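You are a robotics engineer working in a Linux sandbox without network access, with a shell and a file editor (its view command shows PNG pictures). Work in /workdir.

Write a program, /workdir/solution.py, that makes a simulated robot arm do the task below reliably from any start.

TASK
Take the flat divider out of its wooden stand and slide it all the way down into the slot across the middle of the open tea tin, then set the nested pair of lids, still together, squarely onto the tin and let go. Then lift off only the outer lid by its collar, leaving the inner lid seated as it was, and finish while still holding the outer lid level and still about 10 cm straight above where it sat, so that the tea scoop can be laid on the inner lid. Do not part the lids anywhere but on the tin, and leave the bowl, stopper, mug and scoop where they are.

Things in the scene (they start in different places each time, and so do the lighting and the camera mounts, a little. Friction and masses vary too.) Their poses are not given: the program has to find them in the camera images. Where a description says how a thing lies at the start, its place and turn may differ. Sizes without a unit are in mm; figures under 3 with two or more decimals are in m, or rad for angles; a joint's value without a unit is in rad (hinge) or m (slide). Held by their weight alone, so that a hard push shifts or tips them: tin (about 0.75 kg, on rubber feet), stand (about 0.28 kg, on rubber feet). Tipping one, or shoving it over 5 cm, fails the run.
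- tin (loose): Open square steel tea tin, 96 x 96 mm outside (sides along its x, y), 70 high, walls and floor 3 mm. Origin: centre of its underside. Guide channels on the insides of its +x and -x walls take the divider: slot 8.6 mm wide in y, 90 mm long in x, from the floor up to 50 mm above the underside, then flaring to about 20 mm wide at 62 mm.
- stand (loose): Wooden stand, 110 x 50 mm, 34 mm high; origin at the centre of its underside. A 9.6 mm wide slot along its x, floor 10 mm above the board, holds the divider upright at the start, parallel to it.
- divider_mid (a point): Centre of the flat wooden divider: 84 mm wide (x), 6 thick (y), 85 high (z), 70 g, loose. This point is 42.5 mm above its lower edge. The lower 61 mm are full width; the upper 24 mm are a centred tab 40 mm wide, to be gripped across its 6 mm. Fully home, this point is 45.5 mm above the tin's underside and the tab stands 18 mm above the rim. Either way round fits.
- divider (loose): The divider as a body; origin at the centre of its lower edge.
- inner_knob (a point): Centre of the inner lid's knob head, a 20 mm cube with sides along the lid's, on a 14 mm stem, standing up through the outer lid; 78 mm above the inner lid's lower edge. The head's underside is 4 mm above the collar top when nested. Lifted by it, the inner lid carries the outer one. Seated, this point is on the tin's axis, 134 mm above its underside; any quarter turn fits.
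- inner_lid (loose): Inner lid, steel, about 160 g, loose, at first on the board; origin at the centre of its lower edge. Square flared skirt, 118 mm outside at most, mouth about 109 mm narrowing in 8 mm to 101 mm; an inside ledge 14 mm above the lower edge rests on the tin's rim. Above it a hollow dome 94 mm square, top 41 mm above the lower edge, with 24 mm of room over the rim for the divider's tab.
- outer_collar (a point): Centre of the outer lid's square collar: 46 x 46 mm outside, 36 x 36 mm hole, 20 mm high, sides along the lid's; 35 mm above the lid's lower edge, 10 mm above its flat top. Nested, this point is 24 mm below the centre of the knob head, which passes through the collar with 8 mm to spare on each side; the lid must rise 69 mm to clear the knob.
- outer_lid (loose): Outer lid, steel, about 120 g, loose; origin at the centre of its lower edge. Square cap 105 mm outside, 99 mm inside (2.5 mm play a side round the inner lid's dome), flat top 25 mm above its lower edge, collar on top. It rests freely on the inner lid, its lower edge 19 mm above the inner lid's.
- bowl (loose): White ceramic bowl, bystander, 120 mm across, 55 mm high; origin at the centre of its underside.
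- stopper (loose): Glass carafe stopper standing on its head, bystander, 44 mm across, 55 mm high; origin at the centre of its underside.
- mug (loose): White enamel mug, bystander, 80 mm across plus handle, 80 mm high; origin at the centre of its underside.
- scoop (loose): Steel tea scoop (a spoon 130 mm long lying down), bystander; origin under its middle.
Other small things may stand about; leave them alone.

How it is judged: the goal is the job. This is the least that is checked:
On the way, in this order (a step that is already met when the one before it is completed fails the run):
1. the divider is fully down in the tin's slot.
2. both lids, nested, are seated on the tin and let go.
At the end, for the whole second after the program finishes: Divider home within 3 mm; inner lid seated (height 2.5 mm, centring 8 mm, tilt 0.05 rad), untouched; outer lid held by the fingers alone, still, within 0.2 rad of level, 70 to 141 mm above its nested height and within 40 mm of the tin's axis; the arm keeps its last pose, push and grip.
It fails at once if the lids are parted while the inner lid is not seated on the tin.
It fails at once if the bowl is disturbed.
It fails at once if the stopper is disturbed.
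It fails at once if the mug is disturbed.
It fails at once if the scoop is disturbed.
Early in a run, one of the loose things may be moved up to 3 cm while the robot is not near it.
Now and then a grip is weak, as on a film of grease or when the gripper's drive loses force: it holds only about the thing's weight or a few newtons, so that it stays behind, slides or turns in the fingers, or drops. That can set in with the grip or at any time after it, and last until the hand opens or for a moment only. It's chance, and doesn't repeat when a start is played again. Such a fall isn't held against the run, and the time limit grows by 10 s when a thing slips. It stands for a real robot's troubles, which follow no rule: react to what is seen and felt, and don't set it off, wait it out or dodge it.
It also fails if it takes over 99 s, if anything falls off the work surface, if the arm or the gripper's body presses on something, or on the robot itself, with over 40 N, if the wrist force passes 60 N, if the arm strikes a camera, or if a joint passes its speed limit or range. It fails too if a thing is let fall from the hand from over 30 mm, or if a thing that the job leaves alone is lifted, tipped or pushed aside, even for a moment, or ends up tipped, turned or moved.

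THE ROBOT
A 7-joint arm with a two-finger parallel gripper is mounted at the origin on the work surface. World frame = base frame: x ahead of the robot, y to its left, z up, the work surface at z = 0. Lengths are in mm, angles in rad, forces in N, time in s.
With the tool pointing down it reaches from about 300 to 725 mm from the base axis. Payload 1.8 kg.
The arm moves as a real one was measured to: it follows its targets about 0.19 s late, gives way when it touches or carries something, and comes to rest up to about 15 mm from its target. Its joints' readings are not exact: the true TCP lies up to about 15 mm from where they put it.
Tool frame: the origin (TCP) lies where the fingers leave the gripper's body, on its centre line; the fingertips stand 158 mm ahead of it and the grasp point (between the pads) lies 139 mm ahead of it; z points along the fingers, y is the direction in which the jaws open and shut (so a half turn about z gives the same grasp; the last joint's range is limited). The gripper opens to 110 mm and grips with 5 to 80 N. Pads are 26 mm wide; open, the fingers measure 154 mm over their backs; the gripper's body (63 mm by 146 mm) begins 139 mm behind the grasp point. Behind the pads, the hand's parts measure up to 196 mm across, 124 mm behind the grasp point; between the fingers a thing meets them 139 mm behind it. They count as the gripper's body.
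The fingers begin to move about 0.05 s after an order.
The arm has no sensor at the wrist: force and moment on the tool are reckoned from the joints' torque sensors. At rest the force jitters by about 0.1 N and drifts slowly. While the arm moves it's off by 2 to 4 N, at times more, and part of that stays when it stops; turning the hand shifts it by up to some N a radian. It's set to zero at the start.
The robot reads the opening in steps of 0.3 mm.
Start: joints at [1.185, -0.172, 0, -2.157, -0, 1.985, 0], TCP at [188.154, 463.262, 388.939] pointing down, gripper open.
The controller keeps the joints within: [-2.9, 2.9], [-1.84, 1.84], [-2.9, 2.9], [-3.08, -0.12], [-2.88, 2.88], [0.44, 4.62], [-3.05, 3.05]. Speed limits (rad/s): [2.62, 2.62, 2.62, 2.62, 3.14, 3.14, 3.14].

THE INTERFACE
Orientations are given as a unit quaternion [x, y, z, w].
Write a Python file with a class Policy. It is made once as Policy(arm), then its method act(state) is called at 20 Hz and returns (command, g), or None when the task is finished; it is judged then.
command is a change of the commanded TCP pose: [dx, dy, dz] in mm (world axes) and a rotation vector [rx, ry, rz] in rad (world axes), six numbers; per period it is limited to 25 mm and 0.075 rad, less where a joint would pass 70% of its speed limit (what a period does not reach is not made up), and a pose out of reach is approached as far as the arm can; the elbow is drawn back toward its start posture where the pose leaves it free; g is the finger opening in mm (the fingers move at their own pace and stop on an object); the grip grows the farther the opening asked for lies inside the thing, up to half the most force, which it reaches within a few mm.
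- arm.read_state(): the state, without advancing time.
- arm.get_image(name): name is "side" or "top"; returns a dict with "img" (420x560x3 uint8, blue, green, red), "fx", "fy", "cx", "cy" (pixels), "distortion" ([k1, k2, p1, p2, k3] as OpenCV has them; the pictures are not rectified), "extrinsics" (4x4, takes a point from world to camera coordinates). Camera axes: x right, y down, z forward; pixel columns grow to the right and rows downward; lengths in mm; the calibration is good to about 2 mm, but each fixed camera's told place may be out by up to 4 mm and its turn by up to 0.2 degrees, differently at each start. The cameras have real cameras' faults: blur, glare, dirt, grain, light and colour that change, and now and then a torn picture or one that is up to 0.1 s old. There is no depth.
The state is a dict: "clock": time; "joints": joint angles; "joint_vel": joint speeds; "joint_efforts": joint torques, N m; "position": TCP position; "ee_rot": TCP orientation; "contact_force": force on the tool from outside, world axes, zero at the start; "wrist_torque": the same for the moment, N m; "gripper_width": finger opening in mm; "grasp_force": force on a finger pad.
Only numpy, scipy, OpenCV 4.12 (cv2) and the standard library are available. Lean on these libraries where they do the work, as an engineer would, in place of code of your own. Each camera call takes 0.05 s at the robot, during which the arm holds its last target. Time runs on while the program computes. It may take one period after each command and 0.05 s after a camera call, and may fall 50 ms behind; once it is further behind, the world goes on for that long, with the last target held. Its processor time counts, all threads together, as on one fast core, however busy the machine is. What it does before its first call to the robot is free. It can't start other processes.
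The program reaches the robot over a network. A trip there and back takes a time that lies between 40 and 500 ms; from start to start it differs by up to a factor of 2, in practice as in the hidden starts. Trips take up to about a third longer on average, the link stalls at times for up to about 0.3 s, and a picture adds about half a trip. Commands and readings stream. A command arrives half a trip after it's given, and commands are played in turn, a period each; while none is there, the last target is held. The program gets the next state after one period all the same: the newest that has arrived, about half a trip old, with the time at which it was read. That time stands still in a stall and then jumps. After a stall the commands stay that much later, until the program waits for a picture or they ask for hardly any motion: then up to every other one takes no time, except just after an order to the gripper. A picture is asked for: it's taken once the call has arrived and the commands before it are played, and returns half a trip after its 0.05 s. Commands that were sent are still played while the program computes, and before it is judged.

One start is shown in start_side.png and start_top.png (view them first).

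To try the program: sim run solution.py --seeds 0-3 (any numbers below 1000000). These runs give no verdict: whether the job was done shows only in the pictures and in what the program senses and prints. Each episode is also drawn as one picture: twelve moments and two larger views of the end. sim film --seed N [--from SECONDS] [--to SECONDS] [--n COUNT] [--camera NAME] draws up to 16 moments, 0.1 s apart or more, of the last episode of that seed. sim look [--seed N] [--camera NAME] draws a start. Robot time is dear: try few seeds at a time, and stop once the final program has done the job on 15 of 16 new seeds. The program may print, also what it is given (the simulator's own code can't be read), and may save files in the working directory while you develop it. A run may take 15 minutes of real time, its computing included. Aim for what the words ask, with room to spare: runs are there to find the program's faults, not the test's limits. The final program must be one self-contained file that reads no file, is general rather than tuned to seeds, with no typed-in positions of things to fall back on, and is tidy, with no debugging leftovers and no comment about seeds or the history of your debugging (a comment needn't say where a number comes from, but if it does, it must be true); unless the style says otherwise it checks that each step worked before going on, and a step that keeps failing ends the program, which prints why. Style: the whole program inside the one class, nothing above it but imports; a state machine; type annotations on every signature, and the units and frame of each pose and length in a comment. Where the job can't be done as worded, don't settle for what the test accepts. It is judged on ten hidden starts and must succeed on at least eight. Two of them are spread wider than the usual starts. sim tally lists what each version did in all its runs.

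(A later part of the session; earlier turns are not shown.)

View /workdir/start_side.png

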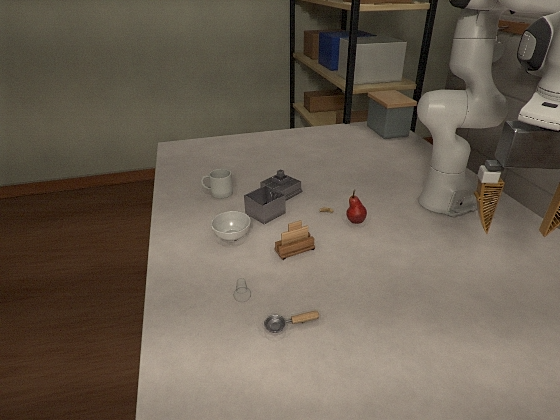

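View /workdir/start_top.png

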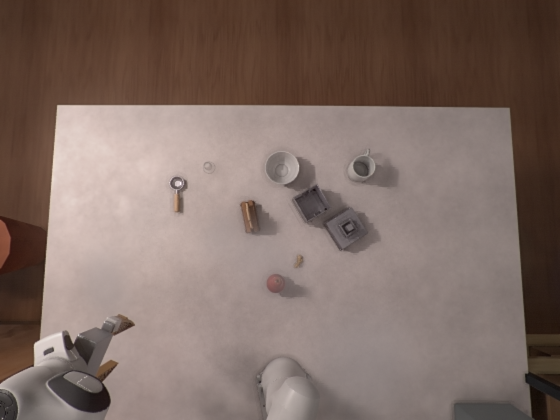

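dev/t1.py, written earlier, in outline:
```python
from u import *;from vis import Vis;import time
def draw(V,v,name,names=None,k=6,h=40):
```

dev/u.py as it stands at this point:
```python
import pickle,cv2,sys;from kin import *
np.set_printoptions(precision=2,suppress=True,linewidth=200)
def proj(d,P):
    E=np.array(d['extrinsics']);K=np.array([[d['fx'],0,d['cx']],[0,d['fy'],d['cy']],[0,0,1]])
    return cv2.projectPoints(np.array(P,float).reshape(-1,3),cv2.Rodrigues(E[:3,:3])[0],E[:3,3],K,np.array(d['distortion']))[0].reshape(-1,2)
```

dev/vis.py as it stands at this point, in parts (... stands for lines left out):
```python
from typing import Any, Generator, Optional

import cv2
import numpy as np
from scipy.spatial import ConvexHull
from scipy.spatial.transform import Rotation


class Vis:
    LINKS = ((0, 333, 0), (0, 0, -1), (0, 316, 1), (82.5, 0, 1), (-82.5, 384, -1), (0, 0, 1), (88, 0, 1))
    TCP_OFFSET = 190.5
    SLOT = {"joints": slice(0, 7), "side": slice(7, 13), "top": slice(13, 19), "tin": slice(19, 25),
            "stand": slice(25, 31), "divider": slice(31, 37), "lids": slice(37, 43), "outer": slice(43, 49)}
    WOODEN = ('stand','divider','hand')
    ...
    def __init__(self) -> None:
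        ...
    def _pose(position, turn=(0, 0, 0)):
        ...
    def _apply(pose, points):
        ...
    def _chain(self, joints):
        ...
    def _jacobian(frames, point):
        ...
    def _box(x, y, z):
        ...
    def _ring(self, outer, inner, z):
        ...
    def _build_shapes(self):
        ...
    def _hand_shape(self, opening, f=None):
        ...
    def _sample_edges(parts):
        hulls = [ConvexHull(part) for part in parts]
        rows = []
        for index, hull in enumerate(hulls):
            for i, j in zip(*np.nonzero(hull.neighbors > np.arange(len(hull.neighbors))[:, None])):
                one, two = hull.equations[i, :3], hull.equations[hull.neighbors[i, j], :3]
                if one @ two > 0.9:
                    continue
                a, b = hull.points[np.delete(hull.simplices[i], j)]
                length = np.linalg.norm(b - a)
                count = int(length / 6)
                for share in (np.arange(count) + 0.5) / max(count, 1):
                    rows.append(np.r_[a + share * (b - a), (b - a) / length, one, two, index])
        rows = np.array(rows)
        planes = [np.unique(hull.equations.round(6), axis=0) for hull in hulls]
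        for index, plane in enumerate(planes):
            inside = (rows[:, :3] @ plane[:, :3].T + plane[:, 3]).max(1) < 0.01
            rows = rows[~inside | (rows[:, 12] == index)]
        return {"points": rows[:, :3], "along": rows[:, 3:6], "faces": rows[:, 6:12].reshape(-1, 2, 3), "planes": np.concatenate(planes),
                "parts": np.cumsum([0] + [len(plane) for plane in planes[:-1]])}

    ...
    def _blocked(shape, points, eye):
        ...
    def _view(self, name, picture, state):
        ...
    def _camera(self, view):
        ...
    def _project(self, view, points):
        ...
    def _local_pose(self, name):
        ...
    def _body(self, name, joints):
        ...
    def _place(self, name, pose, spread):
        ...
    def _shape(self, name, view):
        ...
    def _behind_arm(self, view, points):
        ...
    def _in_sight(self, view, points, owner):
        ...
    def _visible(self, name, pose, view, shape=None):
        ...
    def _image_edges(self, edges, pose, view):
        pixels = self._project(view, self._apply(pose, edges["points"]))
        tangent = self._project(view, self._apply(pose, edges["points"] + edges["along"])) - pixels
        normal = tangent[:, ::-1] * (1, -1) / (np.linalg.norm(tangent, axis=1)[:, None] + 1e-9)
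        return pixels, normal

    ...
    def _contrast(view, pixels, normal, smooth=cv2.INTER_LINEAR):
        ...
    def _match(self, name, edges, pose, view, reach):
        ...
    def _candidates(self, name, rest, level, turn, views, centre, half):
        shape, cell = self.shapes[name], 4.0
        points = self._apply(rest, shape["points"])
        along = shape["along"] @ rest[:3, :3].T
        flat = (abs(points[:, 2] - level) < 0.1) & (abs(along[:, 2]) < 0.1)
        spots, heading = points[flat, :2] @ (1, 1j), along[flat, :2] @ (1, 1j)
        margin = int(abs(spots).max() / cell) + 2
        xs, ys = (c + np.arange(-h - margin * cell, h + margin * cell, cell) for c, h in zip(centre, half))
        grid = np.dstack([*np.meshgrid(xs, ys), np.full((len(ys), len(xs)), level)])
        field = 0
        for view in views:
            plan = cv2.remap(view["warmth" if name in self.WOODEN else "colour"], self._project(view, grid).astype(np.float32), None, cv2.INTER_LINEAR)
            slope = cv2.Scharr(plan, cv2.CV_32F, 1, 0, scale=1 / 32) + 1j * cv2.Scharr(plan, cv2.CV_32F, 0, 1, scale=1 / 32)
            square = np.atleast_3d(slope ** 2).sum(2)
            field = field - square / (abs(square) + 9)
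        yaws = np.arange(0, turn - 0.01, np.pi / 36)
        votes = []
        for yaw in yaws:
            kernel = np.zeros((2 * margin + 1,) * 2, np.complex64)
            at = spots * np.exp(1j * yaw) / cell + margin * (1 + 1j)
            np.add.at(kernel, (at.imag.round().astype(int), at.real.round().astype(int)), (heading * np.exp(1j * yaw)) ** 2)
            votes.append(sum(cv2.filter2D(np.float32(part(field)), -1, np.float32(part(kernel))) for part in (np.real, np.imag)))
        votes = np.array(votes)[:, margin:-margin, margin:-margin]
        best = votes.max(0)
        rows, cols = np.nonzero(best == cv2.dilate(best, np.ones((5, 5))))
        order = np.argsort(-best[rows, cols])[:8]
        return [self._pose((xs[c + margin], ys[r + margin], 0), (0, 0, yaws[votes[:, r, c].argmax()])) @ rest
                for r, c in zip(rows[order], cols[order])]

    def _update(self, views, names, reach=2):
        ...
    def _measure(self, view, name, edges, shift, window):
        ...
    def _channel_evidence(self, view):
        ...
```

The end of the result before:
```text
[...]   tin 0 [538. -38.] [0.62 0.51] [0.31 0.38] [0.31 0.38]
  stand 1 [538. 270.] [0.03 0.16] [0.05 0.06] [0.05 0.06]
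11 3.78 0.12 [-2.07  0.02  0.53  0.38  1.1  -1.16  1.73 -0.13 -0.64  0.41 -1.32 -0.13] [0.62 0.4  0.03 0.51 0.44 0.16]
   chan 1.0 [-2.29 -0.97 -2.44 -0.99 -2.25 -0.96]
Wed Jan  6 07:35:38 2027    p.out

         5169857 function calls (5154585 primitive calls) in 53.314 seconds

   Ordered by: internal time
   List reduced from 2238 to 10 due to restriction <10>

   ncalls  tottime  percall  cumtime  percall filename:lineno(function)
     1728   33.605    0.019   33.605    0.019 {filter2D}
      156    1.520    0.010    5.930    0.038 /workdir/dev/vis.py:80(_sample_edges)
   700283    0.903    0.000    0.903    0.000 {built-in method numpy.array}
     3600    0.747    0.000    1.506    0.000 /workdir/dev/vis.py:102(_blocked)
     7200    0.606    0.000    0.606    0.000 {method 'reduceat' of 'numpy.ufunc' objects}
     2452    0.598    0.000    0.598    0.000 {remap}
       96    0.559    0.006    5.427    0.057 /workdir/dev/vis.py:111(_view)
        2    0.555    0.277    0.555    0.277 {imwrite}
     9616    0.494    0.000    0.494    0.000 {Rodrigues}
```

```bash
cd /workdir; cat > dev/ed.py <<'E'
import re
class Ed:
    def __init__(s,f): s.f=f; s.s=open(f).read()
    def rep(s,a,b):
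        assert a in s.s,a
        s.s=s.s.replace(a,b)
    def meth(s,name,new):
        m=re.search(r'(    @staticmethod\n)?    def %s\(.*?(?=\n    @|\n    def |\n    # -|\Z)'%name,s.s,re.S); s.s=s.s[:m.start()]+new.strip('\n')+'\n'+s.s[m.end():]
    def save(s): open(s.f,'w').write(s.s)
E
cd dev; python3 - <<'E'
from ed import *
e=Ed('vis.py')
e.rep("* (1, -1) / (np","* (-1, 1) / (np")
e.rep("from scipy.spatial import","from scipy import fft\nfrom scipy.spatial import")
e.rep('''                for share in (np.arange(count) + 0.5) / max(count, 1):
                    rows.append(np.r_[a + share * (b - a), (b - a) / length, one, two, index])
        rows = np.array(rows)''','''                shares = (np.arange(count)[:, None] + 0.5) / max(count, 1)
                rows.append(np.hstack([a + shares * (b - a), np.tile([*(b - a) / length, *one, *two, index], (count, 1))]))
        rows = np.concatenate(rows)''')
e.rep("        votes = []\n","        size = [fft.next_fast_len(n) for n in field.shape]\n        spectrum, votes = fft.fft2(np.complex64(field), size), []\n")
e.rep('''votes.append(sum(cv2.filter2D(np.float32(part(field)), -1, np.float32(part(kernel))) for part in (np.real, np.imag)))''','votes.append(fft.ifft2(spectrum * fft.fft2(kernel, size).conj()).real)')
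e.rep("[:, margin:-margin, margin:-margin]","[:, :len(ys) - 2 * margin, :len(xs) - 2 * margin]")
e.save()
E
cd ..;export OMP_NUM_THREADS=1 OPENBLAS_NUM_THREADS=1;  python3 dev/t1.py | grep -v -e lids -e tin
cat > dev/t2.py <<'E'
from t1 import *
for f in ['mot_23588','mot_00508','mot']:
    log,pics=pickle.load(open(f'data/{f}.pkl','rb'));V=Vis()
    VV=[[V._view(x['name'],x,x['state']) for x in pics[i:i+2]] for i in range(0,len(pics),2)]
    detect(V,VV[0],False);N=['tin','lids','stand']
    V._update(VV[0],N,{(n,c):4 if c=='side' else 1 for n in N for c in('side','top')})
    A=[]
    for i,views in enumerate(VV):
        b=V._body('hand',views[0]['joints'])[0][:3]@[0,0,150,1]
        q=V._update(views,['hand'],8 if i<1 else 3)
        P,J=V._body('hand',views[0]['joints']);a=P[:3]@[0,0,150,1];s=views[0]['state']
        print(i,'step',a-b,'off',a-s['position']-R.from_quat(s['ee_rot']).apply([0,0,150]),np.sqrt(np.diag(J@V.cov@J.T))[:3],V.est[:7]*1e3,np.array(list(q.values())).ravel())
        A+=[draw(V,v,'hand',k=3,h=54) for v in views]
    print(V.est[7:19]*([1,1,1,1e3,1e3,1e3]*2),'tip z',a[2]-8)
    if f=='mot_23588':cv2.imwrite('z.png',np.vstack([np.hstack(A[i:i+6]) for i in range(0,24,6)]))
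    pickle.dump((V.est,V.cov,V.anchor),open(f'data/{f}.est','wb'))
E
python3 dev/t2.py
```

View /workdir/z.png

```text
  stand 0 [ 522. -170.] [0.55 0.55] [0.53 0.28] [0.39 0.02]
0 1.14 0.12 [ 2.32  1.49  2.5  -1.62 -0.62  0.49 -1.5  -0.71 -1.83 -0.61  1.02  0.65] [0.58 0.46 0.55 0.42 0.41 0.55]
   chan 0.99 [-2.41 -0.23 -2.37 -0.22 -2.38 -0.23]
  stand 0 [618. 218.] [0.62 0.51] [0.15 0.23] [0.15 0.23]
1 0.42 0.08 [-1.13  2.36  0.55 -0.63  0.23 -2.28  0.79 -1.59  0.36 -1.95 -0.57  1.12] [0.59 0.39 0.62 0.44 0.44 0.51]
   chan 0.52 [2.14 1.85 2.09 1.83 2.23 1.89]
  stand 0 [ 594. -242.] [0.57 0.54] [0.56 0.27] [0.5  0.01]
2 0.46 0.12 [-0.9  -1.9   1.78 -1.68  0.82 -0.17  0.57  1.42  0.76  1.19 -0.17  0.08] [0.63 0.45 0.57 0.52 0.43 0.54]
   chan 1.08 [-2.02 -1.38 -1.99 -1.22 -2.04 -1.37]
  stand 0 [602. 270.] [0.58 0.51] [0.22 0.1 ] [0.22 0.1 ]
3 0.54 0.11 [ 0.87 -0.69 -0.11 -0.76 -0.26  0.65 -0.05  0.35 -0.06  0.57  0.07 -0.04] [0.6  0.44 0.58 0.48 0.36 0.51]
   chan 0.1 [3.4  1.84 3.52 1.84 3.21 1.84]
  stand 0 [ 606. -302.] [0.54 0.5 ] [0.54 0.24] [0.29 0.26]
4 0.77 0.10 [-0.93  2.43  3.48 -2.39  0.9  -1.83  0.77 -1.15 -0.83 -0.78 -0.27  0.87] [0.6  0.43 0.54 0.51 0.38 0.5 ]
   chan 1.07 [-1.57 -1.19 -1.81 -1.05 -1.68 -1.15]
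  stand 0 [634. -46.] [0.44 0.51] [0.25 0.17] [0.25 0.17]
5 0.50 0.10 [ 0.31  1.28  1.44 -0.71  0.38 -1.07  0.19 -0.76  0.43 -0.65  0.11  0.96] [0.73 0.47 0.44 0.53 0.39 0.51]
   chan 1.31 [-2.6  -0.32 -2.52 -0.35 -2.38 -0.34]
  stand 0 [622.  70.] [0.57 0.53] [0.53 0.23] [0.26 0.09]
6 0.43 0.10 [-0.11 -1.96  2.41  1.29  1.86  2.02  0.55  1.74 -0.12  1.31 -0.58 -1.57] [0.48 0.47 0.57 0.29 0.33 0.53]
   chan 1.43 [-1.63 -0.98 -1.65 -0.84 -1.62 -0.76]
  stand 0 [ 510. -114.] [0.58 0.55] [0.12 0.19] [0.12 0.19]
7 0.68 0.12 [-1.6  -0.31  0.07 -0.54  0.42 -0.53  0.65  0.86  2.43  0.33 -0.14 -0.32] [0.65 0.53 0.58 0.5  0.43 0.55]
   chan 1.25 [-2.15 -1.04 -2.14 -1.04 -2.17 -1.06]
  stand 0 [546. 334.] [0.6  0.51] [0.24 0.21] [0.24 0.21]
8 0.62 0.11 [ 0.73  0.03 -1.52  0.82 -0.1  -0.02 -0.47  0.46  1.13 -0.43  0.52  0.44] [0.63 0.43 0.6  0.54 0.39 0.51]
   chan 0.35 [2.22 1.96 2.11 1.98 2.16 1.92]
  stand 0 [ 622. -294.] [0.52 0.55] [0.28 0.23] [0.28 0.23]
9 0.95 0.11 [ 1.19  1.18  4.28 -3.69  0.37 -0.73 -0.9  -0.59  0.34 -0.81  0.7   1.14] [0.61 0.38 0.52 0.47 0.39 0.55]
   chan 0.34 [2.63 0.06 2.93 0.14 2.63 0.06]
  stand 0 [ 446. -250.] [0.55 0.55] [0.53 0.27] [0.26 0.25]
10 0.64 0.12 [ 1.18  0.07  1.81 -2.06  0.57 -0.12 -0.99  0.05 -0.19  0.03  0.23  0.84] [0.54 0.48 0.55 0.48 0.44 0.55]
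   chan 1.15 [-3.35 -0.58 -3.68 -0.58 -3.67 -0.57]
  stand 0 [534. 218.] [0.58 0.44] [0.29 0.21] [0.29 0.21]
11 0.53 0.10 [-2.54  0.1   0.39  0.36  1.27 -0.8   1.94 -0.26 -0.39  0.48 -1.37 -0.74] [0.62 0.4  0.58 0.51 0.44 0.44]
   chan 1.0 [-2.28 -1.04 -2.44 -1.05 -2.25 -1.04]
0 step [-4.03 -2.15 -0.55] off [-4.03 -2.15 -0.55] [1.67 1.43 1.03] [ 2.21 -3.18  1.54 -3.21  3.98 -7.19 -0.33] [  0.45 189.     0.38 168.  ]
1 step [-1.53  0.09 -1.82] off [-4.43 -1.15 -2.89] [1.08 1.29 0.78] [ 4.53 -1.47  2.51 -4.94  0.56 -8.63  3.75] [  0.5  254.     0.32 133.  ]
2 step [-1.79 -1.   -0.5 ] off [-7.03 -1.66 -1.4 ] [0.95 0.97 0.78] [-3.16 -4.2   8.75 -8.76  4.29 -9.41 -0.82] [  0.42 203.     0.52 220.  ]
3 step [-0.08  0.53  0.09] off [-8.05  0.64 -2.31] [0.78 0.97 0.73] [-4.15 -4.82 10.04 -9.56  5.51 -7.97 -3.47] [  0.42 271.     0.28  91.  ]
4 step [ 0.27 -0.13  0.07] off [-5.05  0.21 -4.29] [0.62 0.78 0.53] [-6.15 -4.29 11.85 -9.02  6.26 -7.67 -4.91] [  0.41 313.     0.43 135.  ]
5 step [-0.04 -0.05 -0.15] off [-6.28  5.22 -2.97] [0.53 0.87 0.64] [-6.86 -3.89 12.49 -8.77  6.22 -7.94 -5.66] [  0.38 275.     0.     0.  ]
6 step [-0.29  0.26 -0.07] off [-6.61  2.4  -2.86] [0.51 0.57 0.42] [-5.12 -4.65 10.53 -9.4   6.57 -8.19 -7.02] [  0.4 296.    0.    0. ]
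7 step [0.12 0.1  0.21] off [-2.6   7.45 -3.35] [0.51 0.66 0.47] [-6.27 -4.87 12.08 -9.48  6.64 -7.99 -7.42] [  0.22 314.     0.42 192.  ]
8 step [0.28 0.52 0.44] off [-1.3   9.09  0.3 ] [0.45 0.64 0.54] [ -6.9   -6.54  12.94 -11.02   8.18  -7.24  -7.7 ] [  0.24 332.     0.38 187.  ]
9 step [ 0.03 -0.03  0.08] off [-2.99  8.29 -1.81] [0.45 0.65 0.51] [ -6.72  -6.72  12.74 -11.07   8.17  -7.16  -7.35] [  0.23 320.     0.13 112.  ]
10 step [-0.03 -0.    0.03] off [-6.46  4.86 -2.68] [0.38 0.61 0.45] [ -7.05  -6.86  13.09 -11.15   8.16  -7.19  -7.13] [  0.28 310.     0.     0.  ]
11 step [ 0.04 -0.05 -0.01] off [-7.5  -0.34 -3.07] [0.4  0.52 0.42] [ -7.51  -7.    13.57 -11.31   8.1   -6.96  -7.06] [  0.35 234.     0.     0.  ]
12 step [-0.01  0.01 -0.01] off [-7.9  -0.6  -1.58] [0.45 0.49 0.34] [ -7.44  -7.02  13.49 -11.4    8.24  -6.85  -6.99] [  0.3 224.    0.   14. ]
[-1.93 -3.74 -3.23 -1.45 -1.7   0.91 -1.41  1.63 -2.29  0.45 -0.6  -0.55] tip z 0.13292385521759797
0 step [-4.8  -1.83  0.86] off [-4.8  -1.83  0.86] [1.69 1.43 1.12] [ 2.55 -7.29  1.46 -4.69  6.51 -6.49  0.13] [  0.46 198.     0.34 165.  ]
1 step [-2.16  0.26 -1.96] off [-5.5  -0.58 -1.6 ] [1.06 1.29 0.86] [ 5.44 -7.65  1.78 -9.48  3.24 -4.9   3.93] [  0.47 281.     0.33 129.  ]
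2 step [-1.74 -1.15 -0.98] off [-7.71 -0.97 -1.03] [0.95 0.99 0.85] [ -3.55  -9.44   8.78 -13.3    7.24  -5.21  -1.07] [  0.36 206.     0.5  219.  ]
3 step [-0.36  0.08 -0.14] off [-8.51  0.78 -1.34] [0.78 0.99 0.82] [ -4.94  -9.9   10.2  -14.22   8.11  -4.91  -2.62] [  0.43 258.     0.43  94.  ]
4 step [-0.32  0.05 -0.8 ] off [-6.52  0.51 -4.24] [0.64 0.79 0.58] [ -5.3   -8.84  10.63 -14.61   6.99  -4.69  -4.67] [  0.41 313.     0.39 126.  ]
5 step [-0.47 -0.16  0.31] off [-7.55  5.1  -2.18] [0.55 0.88 0.68] [ -5.04 -10.2    9.8  -15.5    7.49  -5.53  -6.49] [  0.4 271.    0.    0. ]
6 step [-0.15  0.22 -0.06] off [-7.92  2.99 -3.39] [0.52 0.58 0.45] [ -3.93 -10.58   8.68 -15.9    7.78  -5.53  -7.46] [  0.43 293.     0.     0.  ]
7 step [ 0.15 -0.07  0.02] off [-3.9   8.39 -3.82] [0.51 0.67 0.48] [ -3.89 -10.12   8.85 -15.54   7.76  -5.31  -7.92] [  0.34 315.     0.43 184.  ]
8 step [0.13 0.44 0.05] off [-2.22  9.29  0.49] [0.45 0.64 0.56] [ -4.51 -10.67   9.85 -16.37   8.52  -4.98  -7.54] [  0.33 332.     0.29 167.  ]
9 step [ 0.01  0.07 -0.17] off [-4.09  8.61 -1.9 ] [0.46 0.65 0.53] [ -4.83 -10.34  10.28 -16.34   8.56  -4.91  -7.24] [  0.35 317.     0.11  93.  ]
10 step [-0.01  0.02 -0.09] off [-7.53  4.67 -3.27] [0.38 0.61 0.48] [ -5.41 -10.28  10.85 -16.49   8.71  -4.75  -7.35] [  0.34 301.     0.     0.  ]
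11 step [ 0.02 -0.03  0.  ] off [-8.51 -1.1  -3.73] [0.4  0.52 0.44] [ -5.63 -10.39  11.07 -16.59   8.67  -4.62  -7.56] [  0.25 228.     0.     0.  ]
12 step [0.03 0.02 0.03] off [-9.11 -1.42 -1.75] [0.45 0.5  0.35] [ -5.52 -10.42  10.96 -16.51   8.69  -4.68  -7.61] [  0.23 223.     0.    15.  ]
[-2.71 -0.44 -4.26 -6.27 -0.96 -2.1  -0.56  0.58 -0.62 -0.84 -1.75  1.24] tip z 0.14889047964163638
0 step [-0.45 -0.85  0.7 ] off [-0.45 -0.85  0.7 ] [1.69 1.43 1.01] [ 0.3  -2.28 -0.71 -0.38  1.01 -2.95 -5.66] [  0.44 175.     0.32 160.  ]
1 step [-5.18  1.3  -0.65] off [-5.97  1.15  0.03] [0.81 0.93 0.81] [  3.66 -11.66   0.36 -11.92   1.96  -4.16  -6.55] [  0.46 267.     0.21  41.  ]
2 step [-0.56  0.16  0.27] off [-6.35  0.93  0.47] [0.74 0.9  0.77] [  3.28 -13.44   0.49 -13.21   3.93  -4.62  -6.59] [  0.43 271.     0.    22.  ]
3 step [0.35 1.05 0.29] off [-3.19  6.7   0.97] [0.59 0.82 0.73] [  3.48 -14.68   1.43 -13.98   5.87  -4.64  -5.63] [  0.4 287.    0.    0. ]
4 step [ 0.01  0.18 -0.14] off [-3.28  6.54  1.01] [0.58 0.78 0.72] [  3.48 -14.34   1.7  -13.86   5.97  -4.84  -5.18] [  0.34 249.     0.08  29.  ]
5 step [-0.13  0.05 -0.  ] off [-6.02  3.99  1.22] [0.57 0.8  0.71] [  2.89 -14.59   2.24 -14.15   6.3   -4.94  -6.13] [  0.44 285.     0.    11.  ]
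6 step [-0.21  0.18 -0.05] off [-7.2  -0.66  0.54] [0.67 0.63 0.66] [  1.95 -14.1    3.26 -13.57   7.25  -5.73  -6.06] [  0.43 165.     0.     0.  ]
7 step [-0.15  0.21 -0.04] off [-6.52  4.21 -0.52] [0.55 0.59 0.59] [  3.55 -14.21   1.45 -13.62   7.97  -6.07  -6.65] [  0.36 253.     0.     0.  ]
[-4.66 -3.81  0.22 -3.28  1.88 -1.06 -2.44 -0.45 -0.02  0.11  1.7   0.13] tip z 139.60191301040368
```

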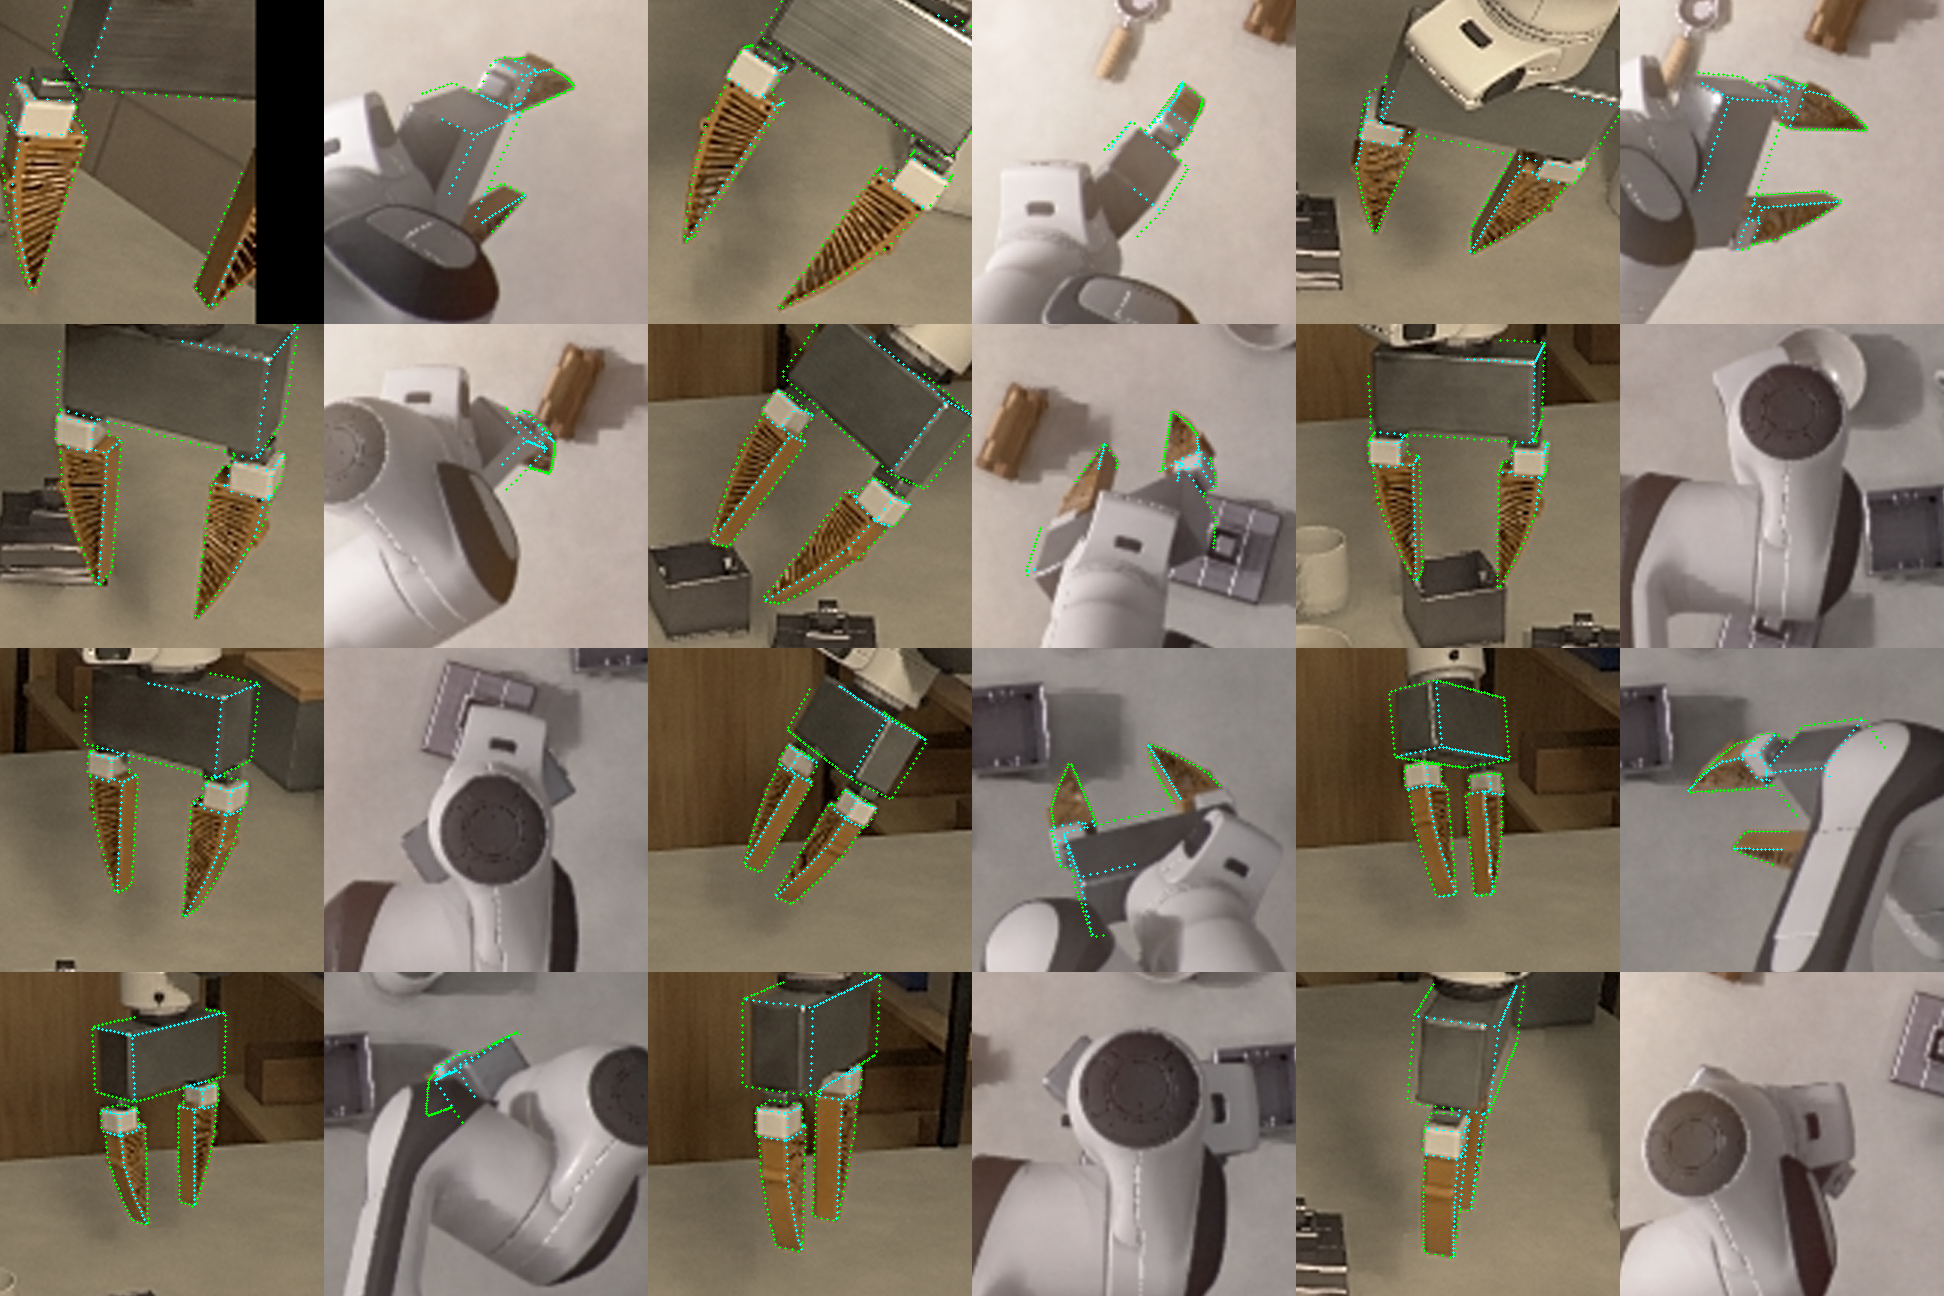

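```bash
cd /workdir; export OMP_NUM_THREADS=1 OPENBLAS_NUM_THREADS=1; cat > dev/t3.py <<'E'
from t1 import *
import functools
Vis.FING[13]=25
D=[pickle.load(open(f'data/{f}.pkl','rb'))[1] for f in ['mot_23588','mot_00508','mot']]
for it in range(3):
  S=[]
  for pics in D:
    V=Vis();VV=[[V._view(x['name'],x,x['state']) for x in pics[i:i+2]] for i in range(0,len(pics),2)]
    detect(V,VV[0],False);N=['tin','lids','stand']
    V._update(VV[0],N,{(n,c):4 if c=='side' else 1 for n in N for c in('side','top')})
    for i,views in enumerate(VV): V._update(views,['hand'],8 if i<1 else 3)
    print(V.est[:7]*1e3)
    S+=[(V,v) for vs in VV for v in vs]
  if it==2:break
  sh=functools.lru_cache(None)(lambda w,f:V._hand_shape(w,np.array(f)))
  def score(f):
    tot=0
    for V,v in S:
        pose=V._body('hand',v['joints'])[0];e=V._visible('hand',pose,v,sh(round(v['state']['gripper_width']),tuple(f)))
        e={k:x[e['outline']] for k,x in e.items()}
        if len(e['points'])<20:continue
        px,n=V._image_edges(e,pose,v);a,b=V._contrast(v,px[:,None],n,cv2.INTER_CUBIC)
        tot+=e['slant']@((a-b)/(a+b+12))[:,0]/e['slant'].sum()
    return tot
  for k in range(17):
    ds=np.array([-2,-1,0,1,2.]);s=[score(Vis.FING+np.eye(17)[k]*d) for d in ds];c=np.polyfit(ds,s,2)
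    Vis.FING[k]+=np.clip(-c[1]/2/c[0],-2,2) if c[0]<0 else ds[np.argmax(s)]; Vis.FING[5]=max(Vis.FING[5],.5)
  print(Vis.FING,score(Vis.FING),flush=True)
for V,v in S:
    pose=V._body('hand',v['joints'])[0];e=V._visible('hand',pose,v);e={k:x[e['outline']] for k,x in e.items()}
    if len(e['points'])<30:continue
    rows,m,w,n=V._measure(v,'hand',e,np.zeros(2),1.)
    print(v['name'],np.linalg.solve((n.T*w)@n,(n.T*w)@m),np.sqrt(w@m**2/w.sum()).round(2),end=' | ')
E
time python3 dev/t3.py
```

```text
[ -5.56  -3.71  11.4   -6.97   8.78 -11.43  -9.3 ]
[ -7.98  -4.6   14.2   -9.84   7.8  -10.92  -6.97]
[  2.4    0.32   3.89   2.37   5.44 -21.78   0.11]
[ 35.65  40.5   37.    25.    14.     2.72  12.43  12.78  12.63  41.36  13.5   40.    14.36  23.68  72.8  -71.92   0.07] 20.7061695051648
[ -1.64  -0.72   7.46  -4.44  10.14 -10.95  -7.  ]
[-3.   -1.19  8.59 -7.34 10.03 -9.26 -5.71]
[  2.95   1.26   2.35   1.3    7.3  -16.45  -4.12]
[ 35.29  41.71  39.    25.    13.45   3.35  11.94  12.19  12.46  41.78  14.4   39.6   13.93  23.43  72.64 -72.38  -0.13] 21.153848986023714
[  1.98   0.07   4.01  -3.89  11.04 -11.13  -6.59]
[-1.12 -0.18  6.66 -6.27 10.57 -9.86 -4.99]
[  5.2    0.41   0.78   0.42   6.48 -16.22  -4.58]
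side [ 0.05 -0.04] 0.38 | top [ 0.09 -0.05] 0.19 | side [0.02 0.18] 0.44 | top [-0.06  0.3 ] 0.3 | side [ 0.02 -0.12] 0.28 | top [-0.35 -0.09] 0.29 | side [-0.19 -0.14] 0.35 | top [ 0.01 -0.26] 0.29 | side [0.08 0.05] 0.36 | top [0.11 0.16] 0.27 | side [-0.04 -0.17] 0.34 | side [ 0.1  -0.26] 0.31 | side [-0.   -0.07] 0.29 | top [-0.04  0.18] 0.29 | side [-0.08 -0.18] 0.33 | top [ 0.04 -0.34] 0.43 | side [-0.08 -0.27] 0.32 | top [-0.12 -0.55] 0.66 | side [-0.05 -0.07] 0.29 | side [-0.25 -0.24] 0.43 | side [-0.11 -0.34] 0.34 | side [ 0.14 -0.21] 0.39 | top [ 0.15 -0.11] 0.18 | side [0.08 0.08] 0.41 | top [0.02 0.23] 0.26 | side [0.05 0.07] 0.3 | top [-0.26 -0.13] 0.28 | side [-0.14 -0.02] 0.32 | top [ 0.07 -0.18] 0.21 | side [0.12 0.06] 0.35 | top [ 0.08 -0.15] 0.31 | side [ 0.05 -0.08] 0.32 | side [ 0.13 -0.2 ] 0.32 | side [0.   0.04] 0.31 | top [0.02 0.3 ] 0.34 | side [-0.16 -0.07] 0.34 | top [ 0.07 -0.23] 0.36 | side [-0.08 -0.05] 0.32 | top [ 0.09 -0.25] 0.64 | side [-0.11  0.07] 0.31 | side [-0.19 -0.32] 0.37 | side [-0.29 -0.11] 0.38 | side [-0.01  0.01] 0.34 | top [-0.13  0.  ] 0.2 | side [0.06 0.03] 0.24 | side [-0.02 -0.04] 0.25 | side [-0.13 -0.2 ] 0.35 | side [-0.09  0.09] 0.22 | side [ 0.03 -0.03] 0.26 | side [-0.01 -0.29] 0.39 | side [0.03 0.17] 0.22 | 

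real	2m7.449s
user	1m55.974s
sys	0m10.499s
```

```bash
cd /workdir; export OMP_NUM_THREADS=1 OPENBLAS_NUM_THREADS=1; cat > dev/armsim.py <<'E'
from u import *
S=np.array([1e-3]*3+[1]*3);X=np.eye(4);X[2,3]=190.5
Q0=np.array([1.185, -0.172, 0, -2.157, -0, 1.985, 0])
Kq=np.array([40,30,50,25,35,25,10.]);Dq=np.array([4,6,5,5,3,2,1.])
P0=np.r_[210,5.7,.2,1.,0.5,0.73,0.53,0.79,0.92,0.64,0.32,-0.16,-0.41,-0.27,0.44,0.36,-0.03,-0.25,.02]
def fk(q):
    F=np.array(frames(q));T=F[-1]@X;a=F[:,:3,2];return T,np.c_[np.cross(a,T[:3,3]-F[:,:3,3]),a].T
class Arm:
    def __init__(s,q,p=P0,qc=None): s.q=q.copy();s.qc=(q if qc is None else qc).copy();s.p=p;s.v=np.zeros(7);s.T=fk(s.qc)[0]
    def step(s,c):
        s.T[:3,3]+=c[:3];s.T[:3,:3]=cv2.Rodrigues(np.array(c[3:],float))[0]@s.T[:3,:3]
        old=s.qc.copy()
        for i in range(2):
            T,J=fk(s.qc);J=J*S[:,None];e=np.r_[(s.T-T)[:3,3]*1e-3,cv2.Rodrigues(s.T[:3,:3]@T[:3,:3].T)[0].ravel()];Ji=np.linalg.pinv(J)
            s.qc=s.qc+Ji@e+(np.eye(7)-Ji@J)@(Q0-s.qc)*(.015*(i==0))
        s.move(old)
    def move(s,old):
        p=s.p;J=fk(s.q)[1]*S[:,None];K=J.T@np.diag([p[0]]*3+[p[1]]*3)@J+np.diag(Kq);D=J.T@np.diag([37]*3+[2]*3)@J*p[2]+np.diag(Dq)*p[3]
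        M=(J[:3].T@J[:3]*3+np.eye(7)*.1)*p[18]/.02*.5;h=.025
        for k in (1,2):
            A=D+M/h+K*h;b=K@(old+(s.qc-old)*k/2-s.q)-p[11:18]+M@s.v/h;v=s.v.copy()
            for it in range(6):
                for i in range(7):
                    r=b[i]-A[i]@v+A[i,i]*v[i];v[i]=(max(r-p[4+i],0)+min(r+p[4+i],0))/A[i,i]
            s.v=v;s.q=s.q+v*h
    def state(s):
        T=fk(s.q)[0];return dict(joints=s.q.copy(),joint_vel=s.v+np.random.randn(7)*7e-4,position=T[:3,3],ee_rot=R.from_matrix(T[:3,:3]).as_quat())
if __name__=='__main__':
    from scipy.optimize import least_squares
    log,_=pickle.load(open('data/mot_23588.pkl','rb'));idx=[i for i,l in enumerate(log) if l['tag'].startswith('ramp')]
    a=Arm(log[0]['joints']);QC=[a.qc]
    for l in log[1:]:
        c=np.r_[l['cp']-a.T[:3,3],(R.from_quat(l['cr'])*R.from_matrix(a.T[:3,:3]).inv()).as_rotvec()];a.step(c);QC.append(a.qc)
    def res(p,lag):
        i0=idx[0]-14;a=Arm(log[i0]['joints'],p);a.v=log[i0]['joint_vel'];out=[]
        for i in range(i0+1,idx[-1]+45):
            a.qc=QC[i-lag];a.move(QC[i-lag-1]);T=fk(a.q)[0];l=log[i]
            out.append(np.r_[T[:3,3]-l['position'],150*cv2.Rodrigues(T[:3,:3]@R.from_quat(l['ee_rot']).as_matrix().T)[0].ravel()])
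        return np.ravel(out)
    for lag in (3,4,5):
        o=least_squares(res,P0,args=(lag,),x_scale=abs(P0)+.05,diff_step=.02,max_nfev=8,loss='soft_l1');print(lag,o.x.round(3).tolist(),o.fun.reshape(-1,6).std(0),flush=True)
E
time python3 dev/armsim.py
```

```text
3 [476.637, 23.574, 2.808, 1.865, 0.496, 0.82, 0.565, 0.757, 1.187, 0.799, 0.548, 1.647, -0.818, -1.785, 0.862, -0.066, 0.107, -0.547, 0.202] [1.66 1.41 1.72 1.43 0.59 1.13]
4 [473.601, 22.75, 2.255, 1.617, 0.489, 0.849, 0.546, 0.772, 1.156, 0.776, 0.528, 1.903, -0.838, -2.13, 0.866, -0.117, 0.088, -0.529, 0.148] [1.25 1.19 1.33 1.37 0.54 1.14]
5 [400.016, 17.971, 1.368, 1.387, 0.485, 0.76, 0.543, 0.763, 1.056, 0.702, 0.44, 0.402, -0.628, -0.444, 0.738, 0.136, 0.046, -0.514, 0.089] [0.95 1.09 1.05 1.36 0.56 1.13]

real	4m37.432s
user	4m34.444s
sys	0m0.536s
```

```bash
cd /workdir; export OMP_NUM_THREADS=1 OPENBLAS_NUM_THREADS=1; cat > dev/f2.py <<'E'
from armsim import *
for f,lags in (('mot_23588',(4,5,6)),('mot',(5,6))):
  log,_=pickle.load(open(f'data/{f}.pkl','rb'))
  for lag in lags:
    T=[];V=[];Qa=[]
    for i in range(10,len(log)-65):
        l=log[i];c=log[i-lag];J=jac(l['joints'],l['position'])*S[:,None]
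        e=np.r_[(c['cp']-l['position'])*1e-3,(R.from_quat(c['cr'])*R.from_quat(l['ee_rot']).inv()).as_rotvec()];v=l['joint_vel']
        if abs(v).max()>.15 or abs(v-log[i-2]['joint_vel']).max()>.04: continue
        T.append(J.T@(np.array([400]*3+[15]*3)*e-np.array([37]*3+[2]*3)*(J@v))+Kq*(np.linalg.pinv(J)@e)-Dq*v);V.append(v)
    T=np.array(T);V=np.array(V);print(f,lag)
    for nm,m in (('+',V>.006),('-',V<-.006),('0',abs(V)<.003)):
        print(nm,' '.join('%s%d'%(np.percentile(T[m[:,j],j],[10,50,90]),m[:,j].sum()) for j in range(7) if m[:,j].any()))
E
python3 dev/f2.py
```

```text
mot_23588 4
+ [-0.15  0.32  0.9 ]69 [0.08 0.48 0.74]108 [-0.08  0.36  0.87]71 [1.61 1.84 2.04]110 [1.26 1.45 1.78]45 [0.8  0.89 1.04]86 [-0.09  0.13  0.22]57
- [-1.26 -1.14 -0.01]37 [-2.21 -1.73 -1.36]70 [-1.43 -0.5   0.08]98 [-0.8  -0.34 -0.16]101 [-1.04 -0.97 -0.17]48 [-1.   -0.73 -0.52]86 [-0.85 -0.8  -0.76]69
0 [-0.36  0.14  0.37]349 [-1.36 -0.52 -0.11]280 [-0.49  0.03  0.41]271 [-0.16  0.49  1.45]245 [-0.55 -0.34  0.62]359 [-0.77 -0.13  0.68]277 [-0.76 -0.57 -0.04]319
mot_23588 5
+ [-0.14  0.34  0.63]69 [0.07 0.34 0.49]108 [-0.05  0.24  0.63]71 [1.59 1.71 1.82]110 [1.29 1.39 1.52]45 [0.76 0.79 0.86]86 [-0.1   0.09  0.11]57
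- [-1.02 -0.91 -0.04]37 [-1.93 -1.61 -1.42]70 [-1.2  -0.42  0.07]98 [-0.59 -0.19 -0.06]101 [-0.79 -0.73 -0.16]48 [-0.8  -0.69 -0.53]86 [-0.81 -0.79 -0.77]69
0 [-0.29  0.14  0.34]349 [-1.26 -0.53 -0.12]280 [-0.4   0.03  0.35]271 [-0.03  0.5   1.45]245 [-0.54 -0.34  0.56]359 [-0.69 -0.14  0.68]277 [-0.76 -0.56 -0.02]319
mot_23588 6
+ [-0.14  0.25  0.41]69 [0.05 0.1  0.31]108 [-0.01  0.16  0.38]71 [1.37 1.61 1.74]110 [1.21 1.3  1.33]45 [0.54 0.73 0.81]86 [-0.1   0.04  0.05]57
- [-0.79 -0.69 -0.09]37 [-1.67 -1.48 -1.37]70 [-0.96 -0.37  0.07]98 [-0.37 -0.14  0.19]101 [-0.53 -0.48 -0.15]48 [-0.7  -0.56 -0.48]86 [-0.78 -0.77 -0.76]69
0 [-0.29  0.14  0.32]349 [-1.16 -0.53 -0.12]280 [-0.37  0.03  0.31]271 [-0.01  0.5   1.45]245 [-0.54 -0.33  0.51]359 [-0.62 -0.12  0.68]277 [-0.76 -0.57 -0.02]319
mot 5
+ [0.05 0.22 0.87]11 [-0.29 -0.17 -0.05]30 [-0.21  0.11  0.27]162 [1.34 1.6  1.73]28 [0.96 0.97 1.03]26 [0.35 0.37 0.59]12
- [0.16 0.47 0.62]162 [-1.59 -1.59 -1.59]1 [-4.28  0.31  0.67]21 [-1.86 -1.35 -1.08]7 [-0.47 -0.47 -0.46]2 [-0.84 -0.43 -0.42]14
0 [0.05 0.4  0.67]59 [-1.24 -0.43 -0.2 ]246 [-0.02  0.29  0.5 ]60 [0.16 0.76 1.53]234 [-0.07  0.92  0.99]227 [-0.14  0.42  0.87]274 [-0.37  0.04  0.27]245
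mot 6
+ [0.05 0.22 0.35]11 [-0.29 -0.17 -0.05]30 [-0.16  0.11  0.26]162 [1.34 1.6  1.73]28 [0.95 0.97 1.03]26 [0.27 0.35 0.37]12
- [0.19 0.48 0.6 ]162 [-1.6 -1.6 -1.6]1 [-2.69  0.31  0.58]21 [-1.37 -0.57 -0.52]7 [-0.47 -0.47 -0.46]2 [-0.72 -0.43 -0.42]14
0 [0.05 0.4  0.66]59 [-1.23 -0.43 -0.19]246 [0.03 0.28 0.5 ]60 [0.16 0.77 1.54]234 [-0.06  0.92  0.99]227 [-0.14  0.42  0.87]274 [-0.37  0.03  0.27]245
```

```bash
cd /workdir; export OMP_NUM_THREADS=1 OPENBLAS_NUM_THREADS=1; cat > dev/ctl.py <<'E'
from armsim import *
from collections import deque
from multiprocessing import Pool
F=np.array([0.55,0.7,0.5,0.8,0.85,0.62,0.39])
def rv(M): return cv2.Rodrigues(M)[0].ravel()
def diff(A,B): return np.r_[(A-B)[:3,3],rv(A[:3,:3]@B[:3,:3].T)]
def add(A,d):
    B=A.copy();B[:3,3]+=d[:3];B[:3,:3]=cv2.Rodrigues(np.array(d[3:],float))[0]@A[:3,:3];return B
class Ctl:
    def __init__(s,T,g): s.g=g;s.h=deque([T]*14,14);s.sent=T;s.trim=np.zeros(6);s.s=np.zeros(7)
    def __call__(s,ref,st):
        g=s.g;T,J=fk(st['joints']);J=J*S[:,None];Ji=np.linalg.pinv(J)
        d=diff(ref,s.h[-1]);s.h.append(ref)
        E=np.array([diff(h,T) for h in list(s.h)[:9]]);W=np.array([1,1,1,200,200,200]);e=E[np.linalg.norm(E*W,axis=1).argmin()]
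        calm=np.linalg.norm(diff(s.h[-1],s.h[0])*W)<60
        v=st['joint_vel'];stuck=abs(v)<.004
        dq=Ji@(d*S);eq=Ji@(e*S)
        s.s=s.s+dq/g['ff']+calm*(abs(dq)<1e-4)*(np.where(stuck,np.sign(eq)*(abs(eq)-g['db']).clip(0)/g['fb'],0)+np.where(stuck,0,np.sign(v)*g['mv']))
        s.s=s.s.clip(-1,1)
        if calm: s.trim+=g['ki']*.05*(e*W).clip(-4,4)/W
        K=J.T@np.diag([400]*3+[15]*3)@J+np.diag(Kq)
        off=J@np.linalg.solve(K,g['f']*F*s.s+J[2]*1.7)/S
        c=diff(add(ref,off+s.trim),s.sent);s.sent=add(s.sent,c);return c
def trial(a):
    g,seed=a;r=np.random.default_rng(seed)
    p=np.r_[400,15,1,1,F*r.uniform(.85,1.15,7),np.array([-.1,-.65,-.1,.75,.2,0,-.2])*r.uniform(.5,1.5,7),.04]
    arm=Arm(Q0,p);n=r.integers(4,9);q=deque([np.zeros(6)]*n);ref=fk(Q0)[0];c=Ctl(ref,g);out={}
    def run(goal,N,hold,tag=None):
        nonlocal ref;r0=ref;d=diff(goal,r0);L=[]
        for i in range(N+hold):
            u=min(1,(i+1)/N);ref=add(r0,d*u*u*(3-2*u));q.append(c(ref,arm.state()));arm.step(q.popleft())
            L.append((fk(arm.q)[0]-goal)[:3]@[0,0,200,1])
        return np.array(L)
    o=[]
    for k in range(2):
        G=np.eye(4);G[:3,:3]=(R.from_euler('z',r.uniform(-.7,.7))*R.from_euler('x',np.pi)).as_matrix();G[:3,3]=r.uniform(400,620),r.uniform(-330,330),330
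        L=run(G,45,22);a=np.linalg.norm(L[-1,:2]);G=add(G,[0,0,-45,0,0,0]);L=run(G,30,22);b=np.linalg.norm(L[25:,:2],axis=1)
        G=add(G,[2,-2,0,0,0,0]);L=run(G,4,24);c2=np.linalg.norm(L[-1]);
        G=add(G,[0,0,60,0,0,0]);L=run(G,40,5);o.append([a,b.max(),b[-1],c2,np.linalg.norm(L[:,:2],axis=1).max()])
    return o
if __name__=='__main__':
  base=dict(ff=.001,fb=.01,db=.001,mv=.15,ki=.8,f=.9)
  with Pool(4) as P:
    for ch in eval(sys.argv[1]):
        o=np.concatenate(P.map(trial,[(dict(base,**ch),s) for s in range(12)]));print(ch,o.mean(0),o.max(0),flush=True)
E
time python3 dev/ctl.py "[{},dict(f=0),dict(f=0,ki=1.5),dict(fb=1e3,mv=0),dict(fb=1e3),dict(mv=0),dict(fb=.03),dict(ki=1.3),dict(ki=.4),dict(f=.7)]"
```

```text
{} [1.36 1.32 0.66 0.84 1.48] [3.04 2.55 2.06 1.86 3.29]
{'f': 0} [3.48 3.19 1.47 1.17 6.65] [7.16 5.81 4.7  2.99 9.67]
{'f': 0, 'ki': 1.5} [2.62 3.34 1.59 1.3  6.52] [ 5.58  6.57  3.23  2.1  10.04]
{'fb': 1000.0, 'mv': 0} [2.6  2.56 0.93 1.08 1.85] [7.97 6.62 3.14 2.43 4.08]
{'fb': 1000.0} [2.2  2.06 0.92 1.05 1.71] [5.46 4.95 2.71 2.37 3.07]
{'mv': 0} [1.63 1.51 0.41 0.79 1.54] [6.76 4.55 0.97 1.19 2.85]
{'fb': 0.03} [1.52 1.46 0.67 0.83 1.46] [3.02 2.89 1.87 1.39 3.09]
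{'ki': 1.3} [1.42 1.49 0.66 0.94 1.55] [3.01 2.77 2.34 1.6  3.97]
{'ki': 0.4} [1.36 1.23 0.71 0.69 1.45] [3.54 3.1  1.6  1.38 3.12]
{'f': 0.7} [1.4  1.23 0.6  0.67 3.03] [2.75 2.58 1.76 1.45 4.41]

real	1m17.129s
user	4m47.402s
sys	0m0.356s
```

```bash
cd /workdir; export OMP_NUM_THREADS=1 OPENBLAS_NUM_THREADS=1; cat > dev/t4.py <<'E'
from t1 import *
import copy
Vis.FING=np.array([35.5,40.5,37,24.5,13.3,3,12.2,12.2,12.5,41.7,14.4,39.6,14,23.5,72.6,-72.3,0])
for f in ['mot_23588','mot_00508']:
    pics=pickle.load(open(f'data/{f}.pkl','rb'))[1]
    V=Vis();VV=[[V._view(x['name'],x,x['state']) for x in pics[i:i+2]] for i in range(0,len(pics),2)]
    detect(V,VV[0],False);N=['tin','lids','stand']
    V._update(VV[0],N,{(n,c):4 if c=='side' else 1 for n in N for c in('side','top')});V._update(VV[0],['hand'],8)
    def rel(W,k): return W._body('hand',VV[k][0]['joints'])[0][:3]@[0,0,200,1]-np.mean([W._local_pose(n)[:3,3] for n in N],0)
    A=copy.deepcopy(V)
    for v in VV[1:]: A._update(v,['hand'],3)
    print('touch z',(A._body('hand',VV[12][0]['joints'])[0]@[0,0,158,1])[2])
    for sub in ([],[2],[4],[2,4],[2,7],[4,8]):
        B=copy.deepcopy(V)
        for k in sub: B._update(VV[k],['hand'],3)
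        o=[]
        for k in (3,5,6,9,11):
            C=copy.deepcopy(B);C._update(VV[k][:1],['hand'],3);o.append(rel(C,k)-rel(A,k))
        print(sub,*np.round(o,1))
E
python3 dev/t4.py;  python3 dev/ctl.py "[dict(ki=.6,f=1,mv=.05),dict(ki=.6,f=.9,mv=.05),dict(ki=.6,f=.9,mv=.05,fb=.005),dict(ki=.6,f=.9,mv=.1,db=.0005)]"
```

```text
touch z -0.5669668625332065
[] [ 0.  -0.5 -0. ] [-0.3 -0.2  0.6] [-0.8 -1.   0.7] [ 0.  -2.3  0.8] [0.7 0.4 0.8]
[2] [-0.2  0.9  0.4] [-0.2  2.3  0.8] [-0.3  0.6  0.7] [0.5 1.4 1.2] [0.  0.9 0.3]
[4] [ 0.2 -0.7 -0.5] [-0.7 -1.2 -0.1] [-0.8 -0.8  0.1] [-0.9 -2.5 -0.3] [ 0.  -0.6 -0.1]
[2, 4] [-0.3  0.3 -0.1] [-0.7  1.   0.1] [-0.8  0.   0.3] [-0.3  0.6  0.3] [-0.4  0.1 -0.2]
[2, 7] [-0.1  0.3  0.3] [-0.5  0.5  0.3] [-0.5 -0.2  0.7] [-0.3  0.4  0.7] [-0.3  0.2  0.2]
[4, 8] [0.4 0.6 0.2] [0.2 0.6 0.3] [0.2 0.3 0.3] [0.4 0.1 0.5] [0.5 0.2 0.1]
touch z -1.0031131979384043
[] [0.5 1.1 1.4] [-0.3  2.1  1.6] [0.  1.  1.8] [ 0.7 -0.2  1.6] [1.1 1.3 2.3]
[2] [0.  1.3 0.9] [-0.1  2.6  1.2] [0.1 1.4 1.1] [0.9 1.5 1.3] [0.5 1.4 0.8]
[4] [ 0.1 -0.3  0.1] [-0.9 -0.3  0.5] [-0.6  0.1  0.5] [-0.3 -2.   0.2] [ 0.2 -0.   0.5]
[2, 4] [-0.1  0.5  0. ] [-0.4  1.2  0.4] [-0.2  0.6  0.2] [0.3 0.4 0.4] [0.1 0.3 0. ]
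[2, 7] [-0.3  0.6  0.5] [-0.7  0.6  0.5] [-0.5  0.5  0.8] [-0.2  0.4  0.7] [-0.2  0.7  0.6]
[4, 8] [0.4 0.3 0.4] [0.3 0.3 0.6] [0.4 0.6 0.4] [ 0.6 -0.4  0.7] [0.6 0.4 0.6]
{'ki': 0.6, 'f': 1, 'mv': 0.05} [1.56 1.57 0.71 0.92 1.35] [6.18 3.47 2.19 1.6  2.31]
{'ki': 0.6, 'f': 0.9, 'mv': 0.05} [1.52 1.32 0.59 0.73 1.5 ] [5.94 2.9  1.91 1.3  2.43]
{'ki': 0.6, 'f': 0.9, 'mv': 0.05, 'fb': 0.005} [1.48 1.24 0.58 0.67 1.54] [6.   2.89 1.76 1.27 2.32]
{'ki': 0.6, 'f': 0.9, 'mv': 0.1, 'db': 0.0005} [1.38 1.2  0.66 0.65 1.49] [4.47 2.7  2.24 1.35 2.19]
```

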